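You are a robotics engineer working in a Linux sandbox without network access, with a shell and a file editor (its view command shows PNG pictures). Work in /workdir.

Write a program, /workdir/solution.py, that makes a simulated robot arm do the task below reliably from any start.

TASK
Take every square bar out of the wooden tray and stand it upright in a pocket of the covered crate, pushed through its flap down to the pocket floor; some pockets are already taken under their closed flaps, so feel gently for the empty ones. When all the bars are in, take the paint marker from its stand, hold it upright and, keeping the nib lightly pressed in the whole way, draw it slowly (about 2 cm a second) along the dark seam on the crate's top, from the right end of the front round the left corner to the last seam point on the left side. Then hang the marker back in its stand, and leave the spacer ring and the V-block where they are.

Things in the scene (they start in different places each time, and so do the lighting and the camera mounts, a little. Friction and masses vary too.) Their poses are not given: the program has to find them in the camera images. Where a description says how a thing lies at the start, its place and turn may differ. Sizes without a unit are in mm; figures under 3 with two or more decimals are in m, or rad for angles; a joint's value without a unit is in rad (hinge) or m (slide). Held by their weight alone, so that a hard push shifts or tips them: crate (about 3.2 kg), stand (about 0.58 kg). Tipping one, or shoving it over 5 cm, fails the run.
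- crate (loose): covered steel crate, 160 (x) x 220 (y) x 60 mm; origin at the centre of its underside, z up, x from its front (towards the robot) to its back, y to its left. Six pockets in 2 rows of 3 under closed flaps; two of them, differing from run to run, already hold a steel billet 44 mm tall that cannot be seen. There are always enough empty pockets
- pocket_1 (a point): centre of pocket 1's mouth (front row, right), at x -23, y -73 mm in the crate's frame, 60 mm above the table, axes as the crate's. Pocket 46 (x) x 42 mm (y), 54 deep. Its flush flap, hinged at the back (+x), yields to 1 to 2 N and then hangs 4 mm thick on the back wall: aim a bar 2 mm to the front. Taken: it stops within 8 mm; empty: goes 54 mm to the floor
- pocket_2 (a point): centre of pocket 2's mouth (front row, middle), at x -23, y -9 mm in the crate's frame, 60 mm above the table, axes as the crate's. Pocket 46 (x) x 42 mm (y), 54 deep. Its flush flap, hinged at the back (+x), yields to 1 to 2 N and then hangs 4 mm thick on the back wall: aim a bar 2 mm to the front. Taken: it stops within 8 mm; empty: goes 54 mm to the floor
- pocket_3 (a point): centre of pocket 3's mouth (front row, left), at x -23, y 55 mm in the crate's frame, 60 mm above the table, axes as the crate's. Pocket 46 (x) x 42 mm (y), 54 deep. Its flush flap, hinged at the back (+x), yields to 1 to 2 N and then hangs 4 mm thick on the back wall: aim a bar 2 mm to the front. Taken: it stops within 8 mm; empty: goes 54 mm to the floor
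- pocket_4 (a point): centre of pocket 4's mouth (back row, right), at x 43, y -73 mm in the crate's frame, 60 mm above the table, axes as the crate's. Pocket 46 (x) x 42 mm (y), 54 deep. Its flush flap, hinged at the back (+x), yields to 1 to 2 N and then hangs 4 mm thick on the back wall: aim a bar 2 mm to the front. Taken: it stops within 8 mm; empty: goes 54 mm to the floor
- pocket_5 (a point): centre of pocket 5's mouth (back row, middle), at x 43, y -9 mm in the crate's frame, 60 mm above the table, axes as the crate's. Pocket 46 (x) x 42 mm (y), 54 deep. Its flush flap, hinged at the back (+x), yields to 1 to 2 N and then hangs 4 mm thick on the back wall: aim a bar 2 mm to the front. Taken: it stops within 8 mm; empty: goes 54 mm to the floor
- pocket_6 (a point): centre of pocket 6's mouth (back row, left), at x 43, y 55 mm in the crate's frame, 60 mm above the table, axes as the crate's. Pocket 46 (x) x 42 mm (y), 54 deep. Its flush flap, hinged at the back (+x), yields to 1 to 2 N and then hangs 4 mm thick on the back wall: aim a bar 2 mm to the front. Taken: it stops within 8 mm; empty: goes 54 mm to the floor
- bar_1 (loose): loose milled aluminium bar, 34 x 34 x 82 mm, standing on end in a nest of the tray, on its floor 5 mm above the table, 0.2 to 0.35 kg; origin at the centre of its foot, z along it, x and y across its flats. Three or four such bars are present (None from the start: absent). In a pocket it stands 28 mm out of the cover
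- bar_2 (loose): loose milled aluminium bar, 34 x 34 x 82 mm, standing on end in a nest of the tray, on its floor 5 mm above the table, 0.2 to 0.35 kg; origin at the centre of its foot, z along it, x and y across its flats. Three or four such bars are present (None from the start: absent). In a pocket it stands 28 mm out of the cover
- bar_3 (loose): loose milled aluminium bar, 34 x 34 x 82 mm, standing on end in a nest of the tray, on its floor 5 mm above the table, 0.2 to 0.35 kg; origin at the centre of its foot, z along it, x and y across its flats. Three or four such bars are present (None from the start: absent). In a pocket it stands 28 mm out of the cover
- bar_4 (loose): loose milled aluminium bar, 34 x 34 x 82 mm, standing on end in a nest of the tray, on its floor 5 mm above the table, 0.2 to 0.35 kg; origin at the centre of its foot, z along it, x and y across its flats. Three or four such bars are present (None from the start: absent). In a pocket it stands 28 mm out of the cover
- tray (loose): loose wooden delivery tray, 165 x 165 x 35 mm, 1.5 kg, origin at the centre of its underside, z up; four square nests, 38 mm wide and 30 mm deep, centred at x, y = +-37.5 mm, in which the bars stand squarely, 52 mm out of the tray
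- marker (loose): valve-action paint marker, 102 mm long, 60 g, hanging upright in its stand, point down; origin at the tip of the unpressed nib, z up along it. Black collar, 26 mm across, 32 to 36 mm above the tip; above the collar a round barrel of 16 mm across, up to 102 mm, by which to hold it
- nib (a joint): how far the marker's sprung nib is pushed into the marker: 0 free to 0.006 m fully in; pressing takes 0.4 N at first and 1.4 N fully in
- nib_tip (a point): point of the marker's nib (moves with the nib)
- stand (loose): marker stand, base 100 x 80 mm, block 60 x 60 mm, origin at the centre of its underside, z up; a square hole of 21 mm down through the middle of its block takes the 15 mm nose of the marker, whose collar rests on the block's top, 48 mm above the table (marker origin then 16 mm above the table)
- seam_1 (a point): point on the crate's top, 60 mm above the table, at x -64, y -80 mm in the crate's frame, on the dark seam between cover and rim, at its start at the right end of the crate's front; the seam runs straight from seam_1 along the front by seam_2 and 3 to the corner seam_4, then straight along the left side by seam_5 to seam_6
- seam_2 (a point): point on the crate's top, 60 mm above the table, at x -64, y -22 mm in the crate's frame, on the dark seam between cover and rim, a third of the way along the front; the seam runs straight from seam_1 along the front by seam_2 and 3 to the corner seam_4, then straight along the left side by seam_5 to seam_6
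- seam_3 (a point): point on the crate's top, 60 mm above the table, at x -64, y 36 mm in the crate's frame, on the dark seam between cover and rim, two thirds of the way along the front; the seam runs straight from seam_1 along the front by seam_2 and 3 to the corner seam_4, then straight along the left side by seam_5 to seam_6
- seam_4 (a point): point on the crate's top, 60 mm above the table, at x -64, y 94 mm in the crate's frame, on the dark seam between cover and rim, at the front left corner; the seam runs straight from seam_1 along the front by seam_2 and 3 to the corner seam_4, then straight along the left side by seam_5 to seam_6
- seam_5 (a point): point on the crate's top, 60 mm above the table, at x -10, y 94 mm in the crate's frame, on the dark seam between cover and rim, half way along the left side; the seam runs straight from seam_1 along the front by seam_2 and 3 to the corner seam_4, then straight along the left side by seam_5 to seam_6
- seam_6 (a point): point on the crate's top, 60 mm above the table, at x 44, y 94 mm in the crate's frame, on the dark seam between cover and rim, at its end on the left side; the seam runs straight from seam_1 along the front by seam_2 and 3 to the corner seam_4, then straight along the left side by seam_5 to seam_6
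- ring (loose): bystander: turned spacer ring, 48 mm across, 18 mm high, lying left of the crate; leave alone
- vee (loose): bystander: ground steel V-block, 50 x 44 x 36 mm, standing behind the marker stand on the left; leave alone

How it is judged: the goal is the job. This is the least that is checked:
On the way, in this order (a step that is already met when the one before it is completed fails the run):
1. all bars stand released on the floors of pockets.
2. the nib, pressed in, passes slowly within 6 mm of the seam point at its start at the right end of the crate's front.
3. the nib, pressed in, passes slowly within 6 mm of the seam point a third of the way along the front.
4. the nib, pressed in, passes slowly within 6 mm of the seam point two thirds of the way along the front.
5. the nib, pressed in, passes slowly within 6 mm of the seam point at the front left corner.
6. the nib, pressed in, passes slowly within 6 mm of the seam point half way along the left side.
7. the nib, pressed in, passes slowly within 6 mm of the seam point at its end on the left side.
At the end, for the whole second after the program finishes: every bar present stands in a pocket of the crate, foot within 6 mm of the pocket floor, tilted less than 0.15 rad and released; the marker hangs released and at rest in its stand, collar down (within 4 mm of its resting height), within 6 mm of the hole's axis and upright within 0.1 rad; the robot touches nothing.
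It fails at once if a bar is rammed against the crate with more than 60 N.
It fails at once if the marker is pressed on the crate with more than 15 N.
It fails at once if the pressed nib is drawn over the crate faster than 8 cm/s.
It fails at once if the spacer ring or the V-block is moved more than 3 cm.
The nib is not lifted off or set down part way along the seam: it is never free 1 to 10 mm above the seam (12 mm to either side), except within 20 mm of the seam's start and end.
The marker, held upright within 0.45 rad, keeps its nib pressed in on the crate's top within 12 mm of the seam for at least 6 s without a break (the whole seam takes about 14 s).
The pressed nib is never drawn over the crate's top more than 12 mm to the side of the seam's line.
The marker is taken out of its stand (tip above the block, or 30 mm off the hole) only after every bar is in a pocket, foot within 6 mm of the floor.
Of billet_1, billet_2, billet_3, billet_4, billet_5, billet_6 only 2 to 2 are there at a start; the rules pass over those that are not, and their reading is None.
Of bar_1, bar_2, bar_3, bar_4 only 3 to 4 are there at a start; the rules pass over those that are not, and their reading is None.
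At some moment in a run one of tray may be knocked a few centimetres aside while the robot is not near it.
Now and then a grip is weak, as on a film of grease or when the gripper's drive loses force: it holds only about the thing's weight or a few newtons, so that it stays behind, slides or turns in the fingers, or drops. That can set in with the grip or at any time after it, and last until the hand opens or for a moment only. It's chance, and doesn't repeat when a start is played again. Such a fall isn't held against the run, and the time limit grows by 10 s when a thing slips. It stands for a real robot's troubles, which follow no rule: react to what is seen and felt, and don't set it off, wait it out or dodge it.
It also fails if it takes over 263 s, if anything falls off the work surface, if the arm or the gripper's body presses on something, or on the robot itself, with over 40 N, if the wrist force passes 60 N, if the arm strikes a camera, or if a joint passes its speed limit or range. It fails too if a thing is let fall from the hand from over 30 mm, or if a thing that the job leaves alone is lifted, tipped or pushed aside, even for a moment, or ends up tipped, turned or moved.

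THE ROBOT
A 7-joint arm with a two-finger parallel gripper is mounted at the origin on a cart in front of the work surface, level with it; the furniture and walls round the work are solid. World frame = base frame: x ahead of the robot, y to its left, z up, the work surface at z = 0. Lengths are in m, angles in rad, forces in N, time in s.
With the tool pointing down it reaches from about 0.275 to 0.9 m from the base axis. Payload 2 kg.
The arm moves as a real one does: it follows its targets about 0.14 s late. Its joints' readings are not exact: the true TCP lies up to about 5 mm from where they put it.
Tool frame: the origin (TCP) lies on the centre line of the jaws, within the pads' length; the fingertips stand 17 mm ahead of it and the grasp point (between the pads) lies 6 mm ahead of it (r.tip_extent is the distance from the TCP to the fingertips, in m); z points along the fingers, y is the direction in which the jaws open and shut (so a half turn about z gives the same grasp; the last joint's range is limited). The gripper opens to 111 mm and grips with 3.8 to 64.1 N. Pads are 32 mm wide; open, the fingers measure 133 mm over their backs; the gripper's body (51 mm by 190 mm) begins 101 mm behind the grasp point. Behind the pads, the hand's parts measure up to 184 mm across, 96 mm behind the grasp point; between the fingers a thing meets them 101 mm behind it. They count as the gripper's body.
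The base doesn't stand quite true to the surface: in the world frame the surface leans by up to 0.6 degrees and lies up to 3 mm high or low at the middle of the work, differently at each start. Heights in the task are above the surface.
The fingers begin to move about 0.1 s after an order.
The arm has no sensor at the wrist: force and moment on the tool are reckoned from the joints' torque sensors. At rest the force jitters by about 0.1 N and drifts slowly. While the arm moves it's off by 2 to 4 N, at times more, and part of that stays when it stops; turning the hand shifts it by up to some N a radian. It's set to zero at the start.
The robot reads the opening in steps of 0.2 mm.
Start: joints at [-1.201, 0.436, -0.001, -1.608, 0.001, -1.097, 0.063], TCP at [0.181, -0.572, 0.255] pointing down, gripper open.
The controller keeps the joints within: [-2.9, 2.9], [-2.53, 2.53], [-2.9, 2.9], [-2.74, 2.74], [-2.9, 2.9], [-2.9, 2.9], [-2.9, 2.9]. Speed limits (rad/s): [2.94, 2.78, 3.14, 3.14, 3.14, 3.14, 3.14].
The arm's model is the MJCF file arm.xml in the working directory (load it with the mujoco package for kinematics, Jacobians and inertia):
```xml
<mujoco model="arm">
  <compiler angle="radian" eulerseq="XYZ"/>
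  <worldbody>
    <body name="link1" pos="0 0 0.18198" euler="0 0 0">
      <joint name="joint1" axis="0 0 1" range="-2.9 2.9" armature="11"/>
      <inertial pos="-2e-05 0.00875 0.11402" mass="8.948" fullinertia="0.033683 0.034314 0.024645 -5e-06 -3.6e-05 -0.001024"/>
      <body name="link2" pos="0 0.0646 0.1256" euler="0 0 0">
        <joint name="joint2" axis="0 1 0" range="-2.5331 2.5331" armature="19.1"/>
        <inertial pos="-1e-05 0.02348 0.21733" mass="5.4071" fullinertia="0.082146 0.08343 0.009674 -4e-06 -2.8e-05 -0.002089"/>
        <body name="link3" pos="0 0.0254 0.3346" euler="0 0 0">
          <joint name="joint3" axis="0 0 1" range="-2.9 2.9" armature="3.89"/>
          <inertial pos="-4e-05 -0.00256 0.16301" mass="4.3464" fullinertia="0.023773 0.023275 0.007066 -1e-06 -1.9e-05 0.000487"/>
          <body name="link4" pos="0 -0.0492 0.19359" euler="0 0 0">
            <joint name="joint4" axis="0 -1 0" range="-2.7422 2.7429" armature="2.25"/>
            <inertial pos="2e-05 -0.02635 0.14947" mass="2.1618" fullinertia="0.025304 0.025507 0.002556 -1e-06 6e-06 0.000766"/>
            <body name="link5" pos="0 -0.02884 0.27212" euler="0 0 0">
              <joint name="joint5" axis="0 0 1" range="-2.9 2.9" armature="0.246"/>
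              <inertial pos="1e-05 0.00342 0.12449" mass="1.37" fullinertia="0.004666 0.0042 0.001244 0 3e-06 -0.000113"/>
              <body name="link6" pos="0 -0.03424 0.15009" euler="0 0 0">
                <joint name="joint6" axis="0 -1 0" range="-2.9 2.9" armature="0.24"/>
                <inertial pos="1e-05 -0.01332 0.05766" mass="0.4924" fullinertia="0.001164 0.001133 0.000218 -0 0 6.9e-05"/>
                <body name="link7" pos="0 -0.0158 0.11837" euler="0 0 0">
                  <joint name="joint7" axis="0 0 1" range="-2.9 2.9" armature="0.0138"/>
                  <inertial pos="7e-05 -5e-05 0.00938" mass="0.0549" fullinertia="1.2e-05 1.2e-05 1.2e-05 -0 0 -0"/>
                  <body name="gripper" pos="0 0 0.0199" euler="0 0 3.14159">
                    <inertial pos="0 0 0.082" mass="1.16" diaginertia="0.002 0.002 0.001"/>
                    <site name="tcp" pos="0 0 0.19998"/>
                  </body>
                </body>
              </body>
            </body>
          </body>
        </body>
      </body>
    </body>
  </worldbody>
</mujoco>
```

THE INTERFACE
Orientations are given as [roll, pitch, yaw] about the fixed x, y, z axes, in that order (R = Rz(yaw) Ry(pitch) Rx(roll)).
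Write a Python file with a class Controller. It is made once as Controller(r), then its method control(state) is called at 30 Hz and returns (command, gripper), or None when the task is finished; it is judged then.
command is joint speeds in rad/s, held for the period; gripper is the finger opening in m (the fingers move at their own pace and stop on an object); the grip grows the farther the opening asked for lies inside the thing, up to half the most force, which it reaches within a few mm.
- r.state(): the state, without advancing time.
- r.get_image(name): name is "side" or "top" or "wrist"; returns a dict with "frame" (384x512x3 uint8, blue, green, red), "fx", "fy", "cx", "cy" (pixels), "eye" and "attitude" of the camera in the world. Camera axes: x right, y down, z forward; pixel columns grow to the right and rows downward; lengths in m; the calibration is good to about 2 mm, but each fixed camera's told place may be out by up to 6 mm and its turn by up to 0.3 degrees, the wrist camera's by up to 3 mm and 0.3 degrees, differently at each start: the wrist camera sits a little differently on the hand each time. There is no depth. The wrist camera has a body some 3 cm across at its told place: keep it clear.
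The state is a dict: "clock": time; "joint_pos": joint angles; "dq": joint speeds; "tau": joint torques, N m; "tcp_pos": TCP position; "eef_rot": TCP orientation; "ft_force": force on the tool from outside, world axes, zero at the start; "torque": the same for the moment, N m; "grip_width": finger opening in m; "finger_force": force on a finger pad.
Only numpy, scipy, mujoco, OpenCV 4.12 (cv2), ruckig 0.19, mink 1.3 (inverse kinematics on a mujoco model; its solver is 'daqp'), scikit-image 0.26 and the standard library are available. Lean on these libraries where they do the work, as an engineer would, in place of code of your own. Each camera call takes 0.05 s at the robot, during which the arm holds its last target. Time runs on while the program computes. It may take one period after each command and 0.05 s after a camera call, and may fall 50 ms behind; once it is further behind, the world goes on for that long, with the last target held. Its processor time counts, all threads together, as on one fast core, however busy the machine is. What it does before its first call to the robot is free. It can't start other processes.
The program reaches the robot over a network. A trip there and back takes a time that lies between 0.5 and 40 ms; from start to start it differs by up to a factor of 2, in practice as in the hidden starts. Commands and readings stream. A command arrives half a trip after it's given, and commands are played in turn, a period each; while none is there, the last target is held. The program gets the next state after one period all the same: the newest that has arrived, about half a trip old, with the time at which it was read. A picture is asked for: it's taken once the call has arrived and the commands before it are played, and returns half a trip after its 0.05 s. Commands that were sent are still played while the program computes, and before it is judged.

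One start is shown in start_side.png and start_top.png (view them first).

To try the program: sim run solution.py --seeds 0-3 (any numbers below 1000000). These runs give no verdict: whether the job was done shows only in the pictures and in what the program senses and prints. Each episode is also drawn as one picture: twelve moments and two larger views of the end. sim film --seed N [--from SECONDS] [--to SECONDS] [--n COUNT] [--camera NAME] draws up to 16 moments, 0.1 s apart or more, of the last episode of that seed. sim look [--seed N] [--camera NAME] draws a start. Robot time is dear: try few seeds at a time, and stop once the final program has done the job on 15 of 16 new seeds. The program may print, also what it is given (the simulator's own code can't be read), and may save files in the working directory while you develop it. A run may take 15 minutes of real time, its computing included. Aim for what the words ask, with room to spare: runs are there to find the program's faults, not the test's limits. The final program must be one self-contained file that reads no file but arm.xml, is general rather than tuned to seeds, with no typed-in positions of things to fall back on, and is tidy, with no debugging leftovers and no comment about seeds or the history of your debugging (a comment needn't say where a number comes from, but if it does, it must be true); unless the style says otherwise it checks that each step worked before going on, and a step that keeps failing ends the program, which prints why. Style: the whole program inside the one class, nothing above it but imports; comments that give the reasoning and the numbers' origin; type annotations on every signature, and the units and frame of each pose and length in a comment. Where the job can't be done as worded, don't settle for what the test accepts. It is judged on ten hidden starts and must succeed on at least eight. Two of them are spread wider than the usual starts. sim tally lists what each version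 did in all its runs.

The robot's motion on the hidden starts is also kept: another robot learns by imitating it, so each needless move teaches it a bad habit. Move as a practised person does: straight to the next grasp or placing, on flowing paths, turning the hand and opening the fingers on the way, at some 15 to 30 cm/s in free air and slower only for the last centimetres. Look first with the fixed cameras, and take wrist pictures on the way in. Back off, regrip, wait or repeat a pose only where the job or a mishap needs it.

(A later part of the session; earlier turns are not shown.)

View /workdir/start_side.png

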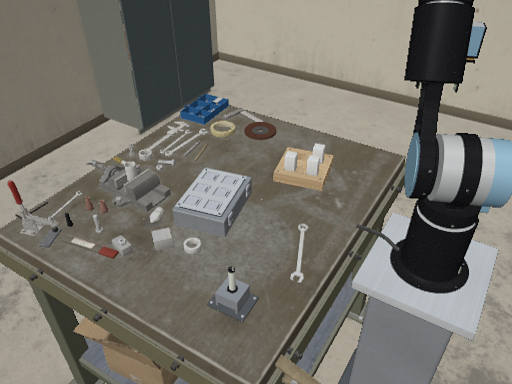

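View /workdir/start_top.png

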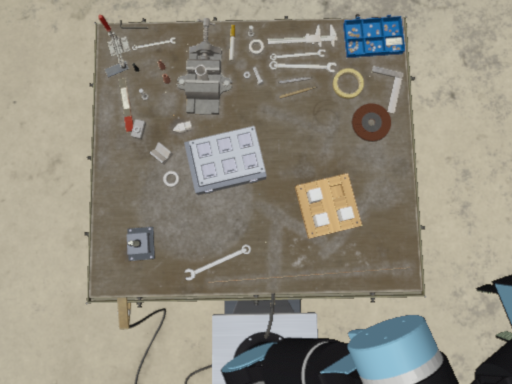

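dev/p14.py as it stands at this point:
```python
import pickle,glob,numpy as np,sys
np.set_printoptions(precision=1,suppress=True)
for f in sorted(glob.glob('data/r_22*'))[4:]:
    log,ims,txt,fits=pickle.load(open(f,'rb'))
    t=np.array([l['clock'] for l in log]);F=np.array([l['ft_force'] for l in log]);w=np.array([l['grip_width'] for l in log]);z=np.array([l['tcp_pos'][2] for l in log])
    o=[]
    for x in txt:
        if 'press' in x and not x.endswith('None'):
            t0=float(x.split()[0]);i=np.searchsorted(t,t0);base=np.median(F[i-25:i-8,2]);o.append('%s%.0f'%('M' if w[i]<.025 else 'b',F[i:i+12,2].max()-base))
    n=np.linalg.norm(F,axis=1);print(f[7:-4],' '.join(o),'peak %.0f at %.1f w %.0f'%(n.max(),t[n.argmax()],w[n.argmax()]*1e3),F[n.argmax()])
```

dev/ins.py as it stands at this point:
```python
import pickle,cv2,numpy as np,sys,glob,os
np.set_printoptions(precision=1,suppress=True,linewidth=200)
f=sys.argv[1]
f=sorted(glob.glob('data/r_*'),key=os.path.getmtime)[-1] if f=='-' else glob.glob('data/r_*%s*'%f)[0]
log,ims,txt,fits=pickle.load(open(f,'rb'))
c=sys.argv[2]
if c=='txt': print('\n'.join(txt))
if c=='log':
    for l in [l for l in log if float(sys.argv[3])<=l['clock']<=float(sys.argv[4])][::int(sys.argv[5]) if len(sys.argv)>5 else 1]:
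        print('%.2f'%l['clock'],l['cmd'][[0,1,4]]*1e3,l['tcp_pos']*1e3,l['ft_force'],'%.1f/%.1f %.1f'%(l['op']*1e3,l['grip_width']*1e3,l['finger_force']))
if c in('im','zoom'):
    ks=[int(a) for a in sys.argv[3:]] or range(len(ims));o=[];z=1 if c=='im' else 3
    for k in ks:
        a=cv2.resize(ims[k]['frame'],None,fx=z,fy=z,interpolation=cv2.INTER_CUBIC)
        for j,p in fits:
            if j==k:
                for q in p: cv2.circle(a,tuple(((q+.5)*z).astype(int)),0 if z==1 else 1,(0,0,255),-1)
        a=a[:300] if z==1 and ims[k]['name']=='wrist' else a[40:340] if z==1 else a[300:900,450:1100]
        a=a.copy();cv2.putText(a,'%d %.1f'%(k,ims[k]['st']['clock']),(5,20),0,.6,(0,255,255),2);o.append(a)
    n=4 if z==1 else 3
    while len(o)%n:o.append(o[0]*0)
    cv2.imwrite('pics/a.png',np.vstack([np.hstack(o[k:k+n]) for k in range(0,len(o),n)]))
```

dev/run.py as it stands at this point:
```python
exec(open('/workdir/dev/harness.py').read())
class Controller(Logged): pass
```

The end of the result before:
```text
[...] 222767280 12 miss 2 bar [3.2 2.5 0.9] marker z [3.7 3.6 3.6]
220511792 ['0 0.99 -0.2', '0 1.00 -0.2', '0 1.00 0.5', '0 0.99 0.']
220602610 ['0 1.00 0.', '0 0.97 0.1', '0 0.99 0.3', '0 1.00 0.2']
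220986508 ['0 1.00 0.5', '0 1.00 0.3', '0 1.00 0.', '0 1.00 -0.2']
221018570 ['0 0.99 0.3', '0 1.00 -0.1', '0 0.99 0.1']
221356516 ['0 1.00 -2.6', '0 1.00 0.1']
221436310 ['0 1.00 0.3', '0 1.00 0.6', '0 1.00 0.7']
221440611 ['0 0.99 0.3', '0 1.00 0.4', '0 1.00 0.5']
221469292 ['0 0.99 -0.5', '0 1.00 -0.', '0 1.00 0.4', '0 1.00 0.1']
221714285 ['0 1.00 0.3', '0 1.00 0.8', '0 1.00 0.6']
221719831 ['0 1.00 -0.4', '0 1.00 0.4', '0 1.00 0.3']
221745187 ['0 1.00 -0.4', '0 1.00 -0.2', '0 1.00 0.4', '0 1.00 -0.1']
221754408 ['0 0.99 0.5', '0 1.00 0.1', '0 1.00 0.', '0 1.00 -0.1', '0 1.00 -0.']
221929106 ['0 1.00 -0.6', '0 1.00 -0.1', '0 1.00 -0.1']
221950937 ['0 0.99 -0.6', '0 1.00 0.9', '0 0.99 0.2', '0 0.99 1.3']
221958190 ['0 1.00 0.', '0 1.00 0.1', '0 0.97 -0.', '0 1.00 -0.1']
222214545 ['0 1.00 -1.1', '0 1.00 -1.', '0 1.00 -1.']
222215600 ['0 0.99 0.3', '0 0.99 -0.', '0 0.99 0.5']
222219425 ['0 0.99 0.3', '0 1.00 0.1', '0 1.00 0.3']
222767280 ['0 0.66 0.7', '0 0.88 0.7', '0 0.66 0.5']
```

```bash
cd /workdir && cat > dev/putback.py <<'E'
exec(open('/workdir/dev/harness.py').read())
class Controller(Logged):
    done=set()
    def _see_held(s,v,*a):
        o=super()._see_held(v,*a)
        if s.thing.name not in s.done: s.done.add(s.thing.name);return True
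        return o
E
sim run dev/putback.py --seeds 205,113 | tee /tmp/o.txt; python dev/p14.py | tail -2;  for f in $(grep -o 'r_[0-9]*' /tmp/o.txt | cut -c3-); do python dev/ins.py $f txt | grep -E "press|bar.top" | cut -c1-150; done
```

```text
seed 205: ran (83.32 s, 0.11 s of it while the program computed)
  peaks (forces smoothed over 0.04 s; joint_speed as a share of its limit): {'wrist_N': 18.26, 'joint_speed': 0.18}
  printed:
    At 3.7 s the grip on the bar gives way.
    At 40.4 s the grip on the marker gives way.
    At 45.9 s the grip on the marker gives way.
    At 46.1 s the marker slipped out of the fingers.
    At 50.7 s the grip on the marker is weak.
    Done: 3 bars stand in the crate, the seam is drawn, the marker is back.
    /workdir/data/r_223297992.pkl
seed 113: ran (92.14 s, 0.47 s of it while the program computed)
  peaks (forces smoothed over 0.04 s; joint_speed as a share of its limit): {'wrist_N': 13.75, 'joint_speed': 0.53}
  printed:
    At 3.5 s the grip on the bar gives way.
    At 41.7 s the grip on the marker gives way.
    At 71.2 s the marker is not seen hanging in its stand.
    Done: 3 bars stand in the crate, the seam is drawn, the marker is back.
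    /workdir/data/r_223240840.pkl
seed 113 drawn, picture: /workdir/pics/film_55_113.png
seed 205 drawn, picture: /workdir/pics/film_55_205.png
2 run
223240840 b12 b15 b17 b12 b13 M2 M16 b8 peak 17 at 70.4 w 15 [-1.4 -1.7 16.5]
223297992 b16 b13 b15 b21 b16 b16 M8 M6 M8 peak 19 at 18.6 w 34 [-2.7  0.7 18.5]
2.48 #3 fit ['bar.top'] [ 534.1 -250.     4.2    0.     0.    -1.6] q=1.00 d=[ 0.6 -5.5 -0.8  0.   0.  -1.6] hand [   4.5   -2.5 -140.5    0.     0.1 
7.97 #5 press [116.6 106.6  90.6  79.6] -> 80.9
12.15 #8 press [128.] -> 134.5
14.13 #9 press [127.] -> 134.0
16.79 #10 press [127.] -> None
16.79 #11 fit ['bar.top'] [540.1  39.4  51.5  -0.   -0.   -9.6] q=1.00 d=[-0.   0.  -0.1  0.  -0.   0. ] hand [  0.7  -0.2 -76.5   0.   -0.6   0. ]
18.44 #11 press [90.  85.  77.6] -> 81.9
18.48 #12 fit ['bar.top'] [540.2  39.4   5.2   0.   -0.   -9.6] q=0.93 d=[-0.1 -0.  -0.3  0.  -0.   0. ] hand [  0.7  -0.2 -76.7   0.   -0.6   0. ]
20.64 #14 fit ['bar.top'] [ 458.7 -249.1    3.4    0.    -0.    -1.6] q=1.00 d=[-0.4 -1.2 -0.9  0.  -0.   0. ] hand [  -5.2   -4.  -143.2    0.1    0.
25.62 #17 press [127.8] -> None
25.62 #18 fit ['bar.top'] [605.6  29.4  52.6   0.   -0.   -9.6] q=1.00 d=[ 0.1 -0.   0.4  0.   0.   0. ] hand [  0.1  -0.2 -76.3  -0.   -0.6   0. ]
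27.30 #18 press [90.8 85.8 78.1] -> 82.5
27.33 #19 fit ['bar.top'] [605.9  29.3   6.1  -0.   -0.   -9.6] q=0.75 d=[ 0.1 -0.   0.4  0.   0.   0. ] hand [  0.1  -0.2 -76.3  -0.   -0.6   0. ]
29.80 #21 fit ['bar.top'] [ 457.3 -324.4    3.5    0.    -0.    -1.8] q=1.00 d=[ 0.7 -0.3  0.1  0.  -0.  -0.2] hand [  -4.9   -4.7 -145.     0.1    0.
34.81 #24 press [126.9] -> None
34.81 #25 fit ['bar.top'] [595.6 -34.1  51.7  -0.   -0.   -9.6] q=0.99 d=[ 0.  -0.   0.1  0.   0.  -0. ] hand [  0.1  -0.2 -76.4   0.   -0.6   0. ]
36.42 #25 press [89.9 84.9 77.3] -> 82.2
36.46 #26 fit ['bar.top'] [595.8 -33.9   5.6   0.   -0.   -9.6] q=1.00 d=[-0. -0. -0.  0. -0. -0.] hand [  0.1  -0.2 -76.6   0.   -0.6   0. ]
44.80 #31 press [129.8 119.8 103.8  92.8] -> None
55.06 #40 press [116.5 102.5  93.5] -> 99.9
61.30 #46 press [132.9 122.9] -> 129.7
81.02 #62 press [112.  98.  89.] -> 93.7
2.33 #3 fit ['bar.top'] [ 481.5 -251.8    7.4    0.     0.   -41.3] q=1.00 d=[ 0.  -6.   2.4  0.   0.  -1.3] hand [   0.8    1.3 -141.5   -0.     0.1 
7.95 #5 press [120.8 110.8  94.8  83.8] -> None
12.28 #8 press [131.] -> 138.2
14.96 #9 press [130.8] -> None
14.96 #10 fit ['bar.top'] [620.   79.2  54.   -0.   -0.    2.5] q=1.00 d=[-0.  -0.  -0.1  0.  -0.  -0. ] hand [ -0.7  -0.2 -77.9   0.   -0.    0. ]
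16.54 #10 press [93.8 88.8 80.8] -> 86.2
16.57 #11 fit ['bar.top'] [620.2  79.1   7.8  -0.   -0.1   2.4] q=1.00 d=[-0.1 -0.  -0.5  0.  -0.   0. ] hand [ -0.8  -0.2 -78.3   0.   -0.    0. ]
19.22 #13 fit ['bar.top'] [ 432.4 -308.8    7.2    0.     0.   -41.4] q=1.00 d=[ 0.7 -0.3 -0.2  0.   0.  -0.1] hand [  -0.1   -4.8 -138.6   -0.     0.
24.39 #16 press [130.4] -> None
24.39 #17 fit ['bar.top'] [623.4  15.   53.7  -0.   -0.    2.5] q=1.00 d=[-0.1 -0.  -0.4  0.  -0.  -0. ] hand [ -0.5  -0.1 -77.8   0.   -0.   -0. ]
25.98 #17 press [93.4 88.4 80.4] -> 86.0
26.01 #18 fit ['bar.top'] [623.5  15.    7.8  -0.   -0.1   2.5] q=1.00 d=[-0.2 -0.1 -0.8  0.  -0.  -0. ] hand [ -0.5  -0.2 -78.2   0.   -0.   -0. ]
28.52 #20 fit ['bar.top'] [ 489.1 -357.9    7.2    0.    -0.   -41.1] q=1.00 d=[ 0.   0.6  0.   0.  -0.   0.2] hand [  -0.8   -6.8 -138.1   -0.     0.
33.22 #23 press [130.7] -> 137.8
35.84 #24 press [129.6] -> None
35.84 #25 fit ['bar.top'] [692.6 -45.8  53.4  -0.   -0.    2.5] q=1.00 d=[ 0.   0.   0.1  0.  -0.   0. ] hand [ -0.4  -0.1 -77.3  -0.   -0.   -0. ]
37.36 #25 press [92.6 87.6 79.6] -> 85.7
37.39 #26 fit ['bar.top'] [692.9 -45.8   8.6  -0.   -0.1   2.5] q=0.75 d=[ 0.1  0.   0.2 -0.   0.   0. ] hand [ -0.4  -0.1 -77.2  -0.   -0.   -0. ]
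46.17 #31 press [132.5 122.5 106.5  95.5] -> None
51.39 #34 press [135.5 125.5] -> 131.9
70.28 #50 press [115. 101.  92.] -> 116.7
80.83 #53 press [34.9 22.9] -> 28.6
88.32 #54 press [108.9  94.9  85.9] -> None
```

```bash
cd /workdir && python dev/ins.py 223240840 txt | awk '($1>39 && $1<53) || $1>66' | grep -v search | cut -c1-180; python dev/ins.py 223240840 log 68.8 71.3 2; python dev/ins.py 223240840 zoom 49 50 51 52 53 54
```

View /workdir/pics/a.png

View /workdir/pics/film_55_113.png

```text
39.74 #27 fit ['stand_edges'] [381.7 351.2   0.2   0.   -0.  -17.9] q=0.86 d=[-3.5  0.   0.2  0.  -0.   2.1] hand [ -71.6   93.9 -177.1   -0.2    0.1  -20.3]
40.29 #28 fit ['stand_edges'] [381.8 349.    5.5  -0.    0.  -17.7] q=0.91 d=[ 0.8 -2.   5.2 -0.   0.   0.3] hand [  -5.4    1.3 -153.3   -0.2    0.1  -20.3]
40.29 #28 fit ['marker.held_edges'] [381.9 348.8  96.5   0.3   0.7   2.7] q=0.92 d=[ 0.  -0.2  0.   0.3  0.7 -0. ] hand [ -5.2   1.3 -62.3   0.2   0.8  -0. ]
41.35 #29 fit ['marker.held_edges'] [381.6 349.4  95.7   0.    0.4   2.5] q=0.90 d=[ 0.4 -0.2 -0.9 -0.   0.5  0. ] hand [ 0.4 -0.2 -0.9 -0.   0.5  0. ]
41.73 #30 fit ['marker.held_edges'] [380.4 347.9 110.1  -0.2   0.7   2.5] q=0.74 d=[ 0.6 -0.1  0.  -0.   0.5  0. ] hand [ 0.6 -0.1  0.  -0.   0.5  0. ]
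42.15 #31 fit ['marker.held_edges'] [382.9 350.5 163.8   0.3   0.2   2.5] q=0.85 d=[ 0.7 -0.1  0.1 -0.   0.5  0. ] hand [ 0.7 -0.1  0.1 -0.   0.5  0. ]
46.17 #31 press [132.5 122.5 106.5  95.5] -> None
46.83 #32 fit ['marker.held_edges'] [381.7 349.   95.2  -0.    0.4   2.4] q=0.97 d=[ 0.7 -0.1 -0.6  0.   0.4 -0. ] hand [ 0.7 -0.1 -0.6  0.   0.4 -0. ]
47.22 #33 fit ['marker.held_edges'] [380.9 348.2 111.   -0.2   0.6   2.4] q=0.77 d=[ 0.8 -0.1 -0.7 -0.   0.4  0. ] hand [ 0.8 -0.1 -0.7 -0.   0.4  0. ]
49.54 #34 fit ['marker.held_edges'] [586.1 -55.2 183.6   0.    0.2   2.2] q=0.95 d=[ 0.5 -0.2 -1.8 -0.   0.4  0. ] hand [ 0.5 -0.2 -1.8 -0.   0.4  0. ]
49.54 #34 fit ['crate_edges'] [648.4  24.7  63.3   0.4  -0.3   2.5] q=0.97 d=[ 0.3 -0.6  0.5 -0.2 -0.   0. ] hand [  65.5   77.3 -122.2    0.4   -0.1    0.2]
51.39 #34 press [135.5 125.5] -> 131.9
51.59 #35 fit ['crate_edges'] [648.3  24.6  63.1   0.4  -0.3   2.4] q=0.89 d=[-0.1 -0.2 -0.2  0.   0.  -0. ] hand [ 63.3  80.  -68.4   0.4  -0.2  -0. ]
51.59 #35 fit ['marker.held_edges'] [589.2 -58.2 131.4  -0.    0.3   2.5] q=0.95 d=[ 0.8 -0.1 -0.  -0.   0.4  0. ] hand [ 0.8 -0.1 -0.  -0.   0.4  0. ]
52.64 #36 fit ['crate_edges'] [648.2  24.6  63.2   0.4  -0.3   2.5] q=0.91 d=[-0.2  0.1  0.1 -0.  -0.   0. ] hand [ 63.2  63.8 -71.3   0.4  -0.2  -0. ]
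52.64 #36 fit ['marker.held_edges'] [588.4 -42.  134.5  -0.   -0.5   2.5] q=0.95 d=[ 0.7 -0.2 -0.  -0.  -0.5 -0. ] hand [ 0.7 -0.2 -0.  -0.  -0.5 -0. ]
66.15 #49 fit ['crate_edges'] [646.5  25.7  62.4   0.4  -0.2   2.5] q=0.98 d=[-0.   0.1 -0.1 -0.   0.  -0. ] hand [-34.6 -93.3 -73.    0.4  -0.2   0. ]
66.15 #49 fit ['marker.held_edges'] [668.2 121.  135.4  -0.    1.5   2.5] q=0.31 d=[-8.7  0.9  0.   0.   1.5 -0. ] hand [-8.7  0.9  0.   0.   1.5 -0. ]
66.15 #49 fit ['marker.held_edges'] [668.2 120.6 135.4  -0.    1.6   2.5] q=0.36 d=[-8.7  0.6  0.   0.   1.7 -0. ] hand [-8.7  0.6  0.   0.   1.7 -0. ]
66.15 #49 fit ['marker.held_edges'] [664.4 121.  133.9  -0.   -4.6   2.5] q=0.28 d=[-12.6   1.1   0.    0.    2.3  -0. ] hand [-12.5   1.1  -1.5   0.   -4.5  -0. ]
66.15 #49 fit ['marker.held_edges'] [674.5 120.4 135.7  -0.   10.6   2.5] q=0.28 d=[-2.5  0.1 -0.   0.   3.7 -0. ] hand [-2.4  0.1  0.3  0.  10.6 -0. ]
66.15 #49 fit ['marker.held_edges'] [672.1 120.  134.2  -0.  -10.4   2.5] q=0.05 d=[-5.  -0.2  0.  -0.   4.  -0. ] hand [ -4.8  -0.2  -1.2  -0.  -10.4  -0. ]
66.15 #49 fit ['marker.held_edges'] [678.6 120.5 135.   -0.   16.    2.5] q=0.56 d=[ 1.7  0.   0.   0.   1.7 -0. ] hand [ 1.6  0.  -0.4  0.  16.  -0. ]
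66.15 #49 fit ['marker.held_edges'] [670.6 120.4 132.8  -0.  -14.9   2.5] q=0.08 d=[-6.8  0.2  0.   0.   8.1 -0. ] hand [ -6.3   0.2  -2.7   0.  -14.8  -0. ]
66.15 #49 fit ['marker.held_edges'] [679.5 121.6 134.3  -0.   23.8   2.5] q=0.33 d=[ 2.8  1.1 -0.  -0.   1.   0. ] hand [ 2.6  1.1 -1.1 -0.  23.9  0. ]
68.80 #50 fit ['marker.held_edges'] [383.4 347.6 215.6   0.1   2.1   2.8] q=0.49 d=[-1.1 -0.  29.5 -0.   2.2  0. ] hand [-1.1 -0.  29.5 -0.   2.2  0. ]
68.80 #50 fit ['marker.held_edges'] [383.8 347.7 209.6   0.1   4.7   2.8] q=0.44 d=[-0.8  0.1 23.5 -0.   4.8  0. ] hand [-0.8  0.1 23.5 -0.   4.8  0. ]
68.80 #50 fit ['marker.held_edges'] [383.1 348.  195.9   0.1  -6.5   2.8] q=0.23 d=[-0.3  0.3  9.9  0.   0.4 -0. ] hand [-1.5  0.3  9.8  0.  -6.4 -0. ]
68.80 #50 fit ['marker.held_edges'] [386.1 347.8 210.2   0.1   8.    2.8] q=0.46 d=[-1.3  0.1 24.2  0.   1.2 -0. ] hand [ 1.6  0.1 24.1  0.   8.1 -0. ]
68.80 #50 fit ['marker.held_edges'] [383.9 348.2 188.3   0.1 -15.7   2.8] q=0.31 d=[-0.1  0.5  2.3  0.  -1.3  0. ] hand [ -0.7   0.5   2.2   0.  -15.6   0. ]
68.80 #50 fit ['marker.held_edges'] [385.8 346.6 195.4   0.1  14.1   2.8] q=0.36 d=[-1.2 -1.1  9.3 -0.  -0.1  0. ] hand [ 1.1 -1.1  9.3 -0.  14.2  0. ]
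68.80 #50 fit ['marker.held_edges'] [384.4 348.1 186.3   0.1 -19.    2.7] q=0.18 d=[-0.1  0.4  0.3 -0.   4.1  0. ] hand [ -0.2   0.4   0.2  -0.  -18.9   0. ]
68.80 #50 fit ['marker.held_edges'] [405.4 347.6 229.1   0.1  26.3   2.8] q=0.21 d=[ 2.5 -1.1 47.7  0.   3.5 -0. ] hand [20.8 -1.1 43.   0.  26.4 -0. ]
68.80 #50 fit ['stand_edges'] [381.8 349.2   6.   -0.    0.  -17.8] q=0.98 d=[-0.1  0.1  0.5  0.   0.  -0.1] hand [  -3.     1.3 -180.1   -0.1    0.1  -20.6]
70.28 #50 press [115. 101.  92.] -> 116.7
71.15 #51 fit ['stand_edges'] [381.8 349.1   5.8  -0.    0.  -17.7] q=0.97 d=[ 0.  -0.1 -0.2 -0.   0.   0.1] hand [  -2.2   -2.1 -157.9   -0.3    0.2  -20.2]
71.15 #51 fit ['marker.held_edges'] [380.2 348.5  96.8   0.    0.6   2.5] q=0.23 d=[-1.6 -0.5  0.   0.   0.6 -0. ] hand [ -3.3  -2.2 -66.9  -0.2   0.9  -0. ]
71.94 #52 fit ['marker.held_edges'] [381.6 351.2  96.8  -0.2   1.7   2.5] q=0.28 d=[-0.1  2.2 -0.  -0.2  1.7  0. ] hand [ -0.8   1.5 -94.   -0.3   1.8  -0. ]
71.94 #52 fit [] [481.2 353.7  15.2  -0.2   4.   20.7] q=1.00 d=[-1.4  2.   0.7 -0.  -0.  -3.2] hand [  98.7   -0.5 -175.8   -0.3    4.1   18.3]
71.94 #52 fit [] [483.3 355.   25.1   0.9 -14.2  21.6] q=0.84 d=[-2.   2.4 -9.   0.1  4.7 -2.3] hand [ 100.8    0.7 -165.9    0.8  -14.1   19.1]
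71.94 #52 fit [] [482.1 354.8  29.4  -1.9  22.1  19.7] q=0.84 d=[ 2.2  2.7 -4.4  0.1 -4.8 -4. ] hand [  99.7    0.6 -161.6   -1.9   22.2   17.2]
71.94 #52 fit [] [483.8 355.6  32.1   0.5 -36.2  23.3] q=0.85 d=[ -9.4   2.7 -14.4   0.    2.7  -0.5] hand [ 101.4    1.3 -158.9    0.4  -36.1   20.9]
71.94 #52 fit [] [485.8 356.8  39.7  -3.9  36.2  18.7] q=0.84 d=[  9.7   3.   -3.5   0.1 -10.6  -4.3] hand [ 103.4    2.4 -151.3   -3.9   36.3   16.2]
73.66 #53 fit [] [479.9 353.8  14.   -0.2   4.   21. ] q=0.93 d=[ 5.2 -1.  -0.1 -0.  -0.  -3. ] hand [  65.6    1.  -160.3   -0.5  -25.3    0.7]
73.66 #53 fit [] [ 517.7  368.4   24.7   -0.3  -12.7 -159.3] q=0.85 d=[ 11.2   0.  -13.9  -0.1   6.2   0.7] hand [  95.6    1.5 -131.1   -0.1   16.7 -179.6]
80.83 #53 press [34.9 22.9] -> 28.6
84.50 #54 fit ['stand_edges'] [381.8 349.1   5.8  -0.    0.  -17.7] q=0.00 d=[-0.  0.  0.  0.  0. -0.] hand [-139.7   -3.8 -105.2   36.3   47.1   45.3]
84.50 #54 fit ['stand_edges'] [385.8 337.1   5.8   0.    0.  -32.7] q=0.00 d=[0. 0. 0. 0. 0. 0.] hand [-133.4   -9.1 -114.8   20.1   54.3   24.4]
88.32 #54 press [108.9  94.9  85.9] -> None
90.78 #55 fit ['stand_edges'] [381.4 349.3   6.9   0.    0.  -17.8] q=0.97 d=[-0.4  0.2  1.1  0.  -0.  -0.1] hand [  -5.1    1.3 -157.8    0.5    0.7   30.2]
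90.78 #55 fit ['marker.held_edges'] [382.8 351.4  97.9  -0.1   1.4 -47.9] q=0.92 d=[-0.5  2.4  0.  -0.1  1.4  0. ] hand [ -4.2   3.5 -66.8   0.    2.3   0. ]
68.80 [381.8 349.1 173. ] [384.6 347.8 186. ] [-3.1  0.8  0.4] 12.0/15.3 29.8
68.92 [381.8 349.2 165.6] [382.7 350.  181.4] [-2.1  0.5  0.6] 12.0/15.3 29.8
68.98 [381.8 349.2 160. ] [382.8 349.6 176.6] [-1.9  0.9  0.5] 12.0/15.3 29.8
69.05 [381.8 349.2 153.8] [383.  349.3 170.1] [-1.2  0.2 -0.2] 12.0/15.3 29.8
69.12 [381.8 349.2 147.1] [382.8 348.7 163.1] [-1.3  0.6  0.3] 12.0/15.3 29.8
69.18 [381.8 349.2 140.5] [382.7 348.4 156.4] [-2.3  0.4  0.6] 12.0/15.3 29.8
69.25 [381.8 349.2 134.8] [382.7 348.4 149.9] [-2.2  0.7  0.2] 12.0/15.3 29.8
69.32 [381.8 349.2 132.3] [382.8 348.6 143.5] [-3.1  0.6  0.7] 12.0/15.3 29.8
69.38 [381.8 349.2 131. ] [382.6 348.4 137.7] [-3.1  0.8 -0.7] 12.0/15.3 29.8
69.45 [381.8 349.2 129.6] [382.4 348.1 133.4] [-3.5  0.5 -0.9] 12.0/15.3 29.8
69.52 [381.8 349.2 128.3] [382.3 348.2 131.2] [-3.9  0.7 -0.2] 12.0/15.3 29.8
69.58 [381.8 349.2 127. ] [382.5 348.8 130.3] [-4.2  0.5 -0. ] 12.0/15.3 29.8
69.65 [381.8 349.2 125.6] [382.6 349.4 129.5] [-4.1  0.9  0.5] 12.0/15.3 29.8
69.72 [381.8 349.2 124.3] [382.5 349.7 128.5] [-3.7  1.   0.9] 12.0/15.3 29.8
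69.78 [381.8 349.2 123. ] [382.5 349.7 127.2] [-3.8  0.6  1. ] 12.0/15.3 29.8
69.85 [381.8 349.2 121.6] [382.4 349.7 125.7] [-4.   0.6  0.7] 12.0/15.3 29.8
69.92 [381.8 349.2 120.3] [382.3 349.6 124.1] [-3.8  0.3  0.9] 12.0/15.3 29.8
69.98 [381.8 349.2 119. ] [382.3 349.6 122.7] [-3.5  0.   1.5] 12.0/15.3 29.8
70.05 [381.8 349.2 117.6] [382.3 349.6 121.3] [-3.6  0.1  1.8] 12.0/15.3 29.8
70.12 [381.8 349.2 116.3] [382.3 349.6 119.9] [-3.3 -0.4  1.9] 12.0/15.3 29.8
70.18 [381.8 349.2 115. ] [382.3 349.6 118.6] [-3.  -0.2  1.8] 12.0/15.3 29.8
70.25 [381.8 349.2 113.6] [382.3 349.6 117.3] [-2.6 -0.1  2.6] 12.0/15.3 29.8
70.32 [381.8 349.2 111.5] [382.7 349.7 116.1] [-1.9 -0.4  9.4] 44.0/15.3 32.1
70.38 [381.8 349.2 111.2] [383.1 349.9 115.2] [-1.4 -1.7 16.5] 44.0/15.3 32.1
70.45 [381.8 349.2 113.8] [383.  350.  113.5] [-1.9 -0.1  1.1] 44.0/25.0 0.0
70.52 [381.8 349.2 116.3] [382.2 349.2 111.9] [-2.1 -0.5  0.4] 44.0/38.6 0.0
70.58 [381.8 349.2 116.7] [381.8 348.8 111.9] [-2.1 -0.2  1. ] 44.0/42.6 0.0
70.65 [381.8 349.2 117.6] [381.2 348.3 113.2] [-2.4 -0.4  1. ] 44.0/43.7 0.0
70.72 [381.8 349.2 122.4] [381.5 348.7 115. ] [-2.5 -0.3  0.7] 44.0/43.9 0.0
70.78 [381.8 349.2 132.2] [381.8 349.  116.8] [-2.4 -0.4  0.3] 44.0/43.9 0.0
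70.85 [381.8 349.2 144.6] [381.5 348.7 120.1] [-2.3 -0.  -0.2] 44.0/44.1 0.0
70.92 [381.8 349.2 155.8] [381.1 348.4 127. ] [-2.   0.4 -1. ] 44.0/44.1 0.0
70.98 [381.8 349.2 162.8] [381.3 348.7 137.6] [-1.7  0.8 -0.1] 44.0/44.1 0.0
71.05 [381.8 349.2 164.9] [382.  349.4 149.6] [-3.1  1.2  0.6] 44.0/44.1 0.0
71.12 [381.8 349.2 165. ] [382.8 350.2 159.6] [-3.2  0.3  1.9] 44.0/44.1 0.0
71.24 [381.8 349.2 165.6] [383.  350.4 166.5] [-2.7 -0.   2.1] 44.0/44.1 0.0
```

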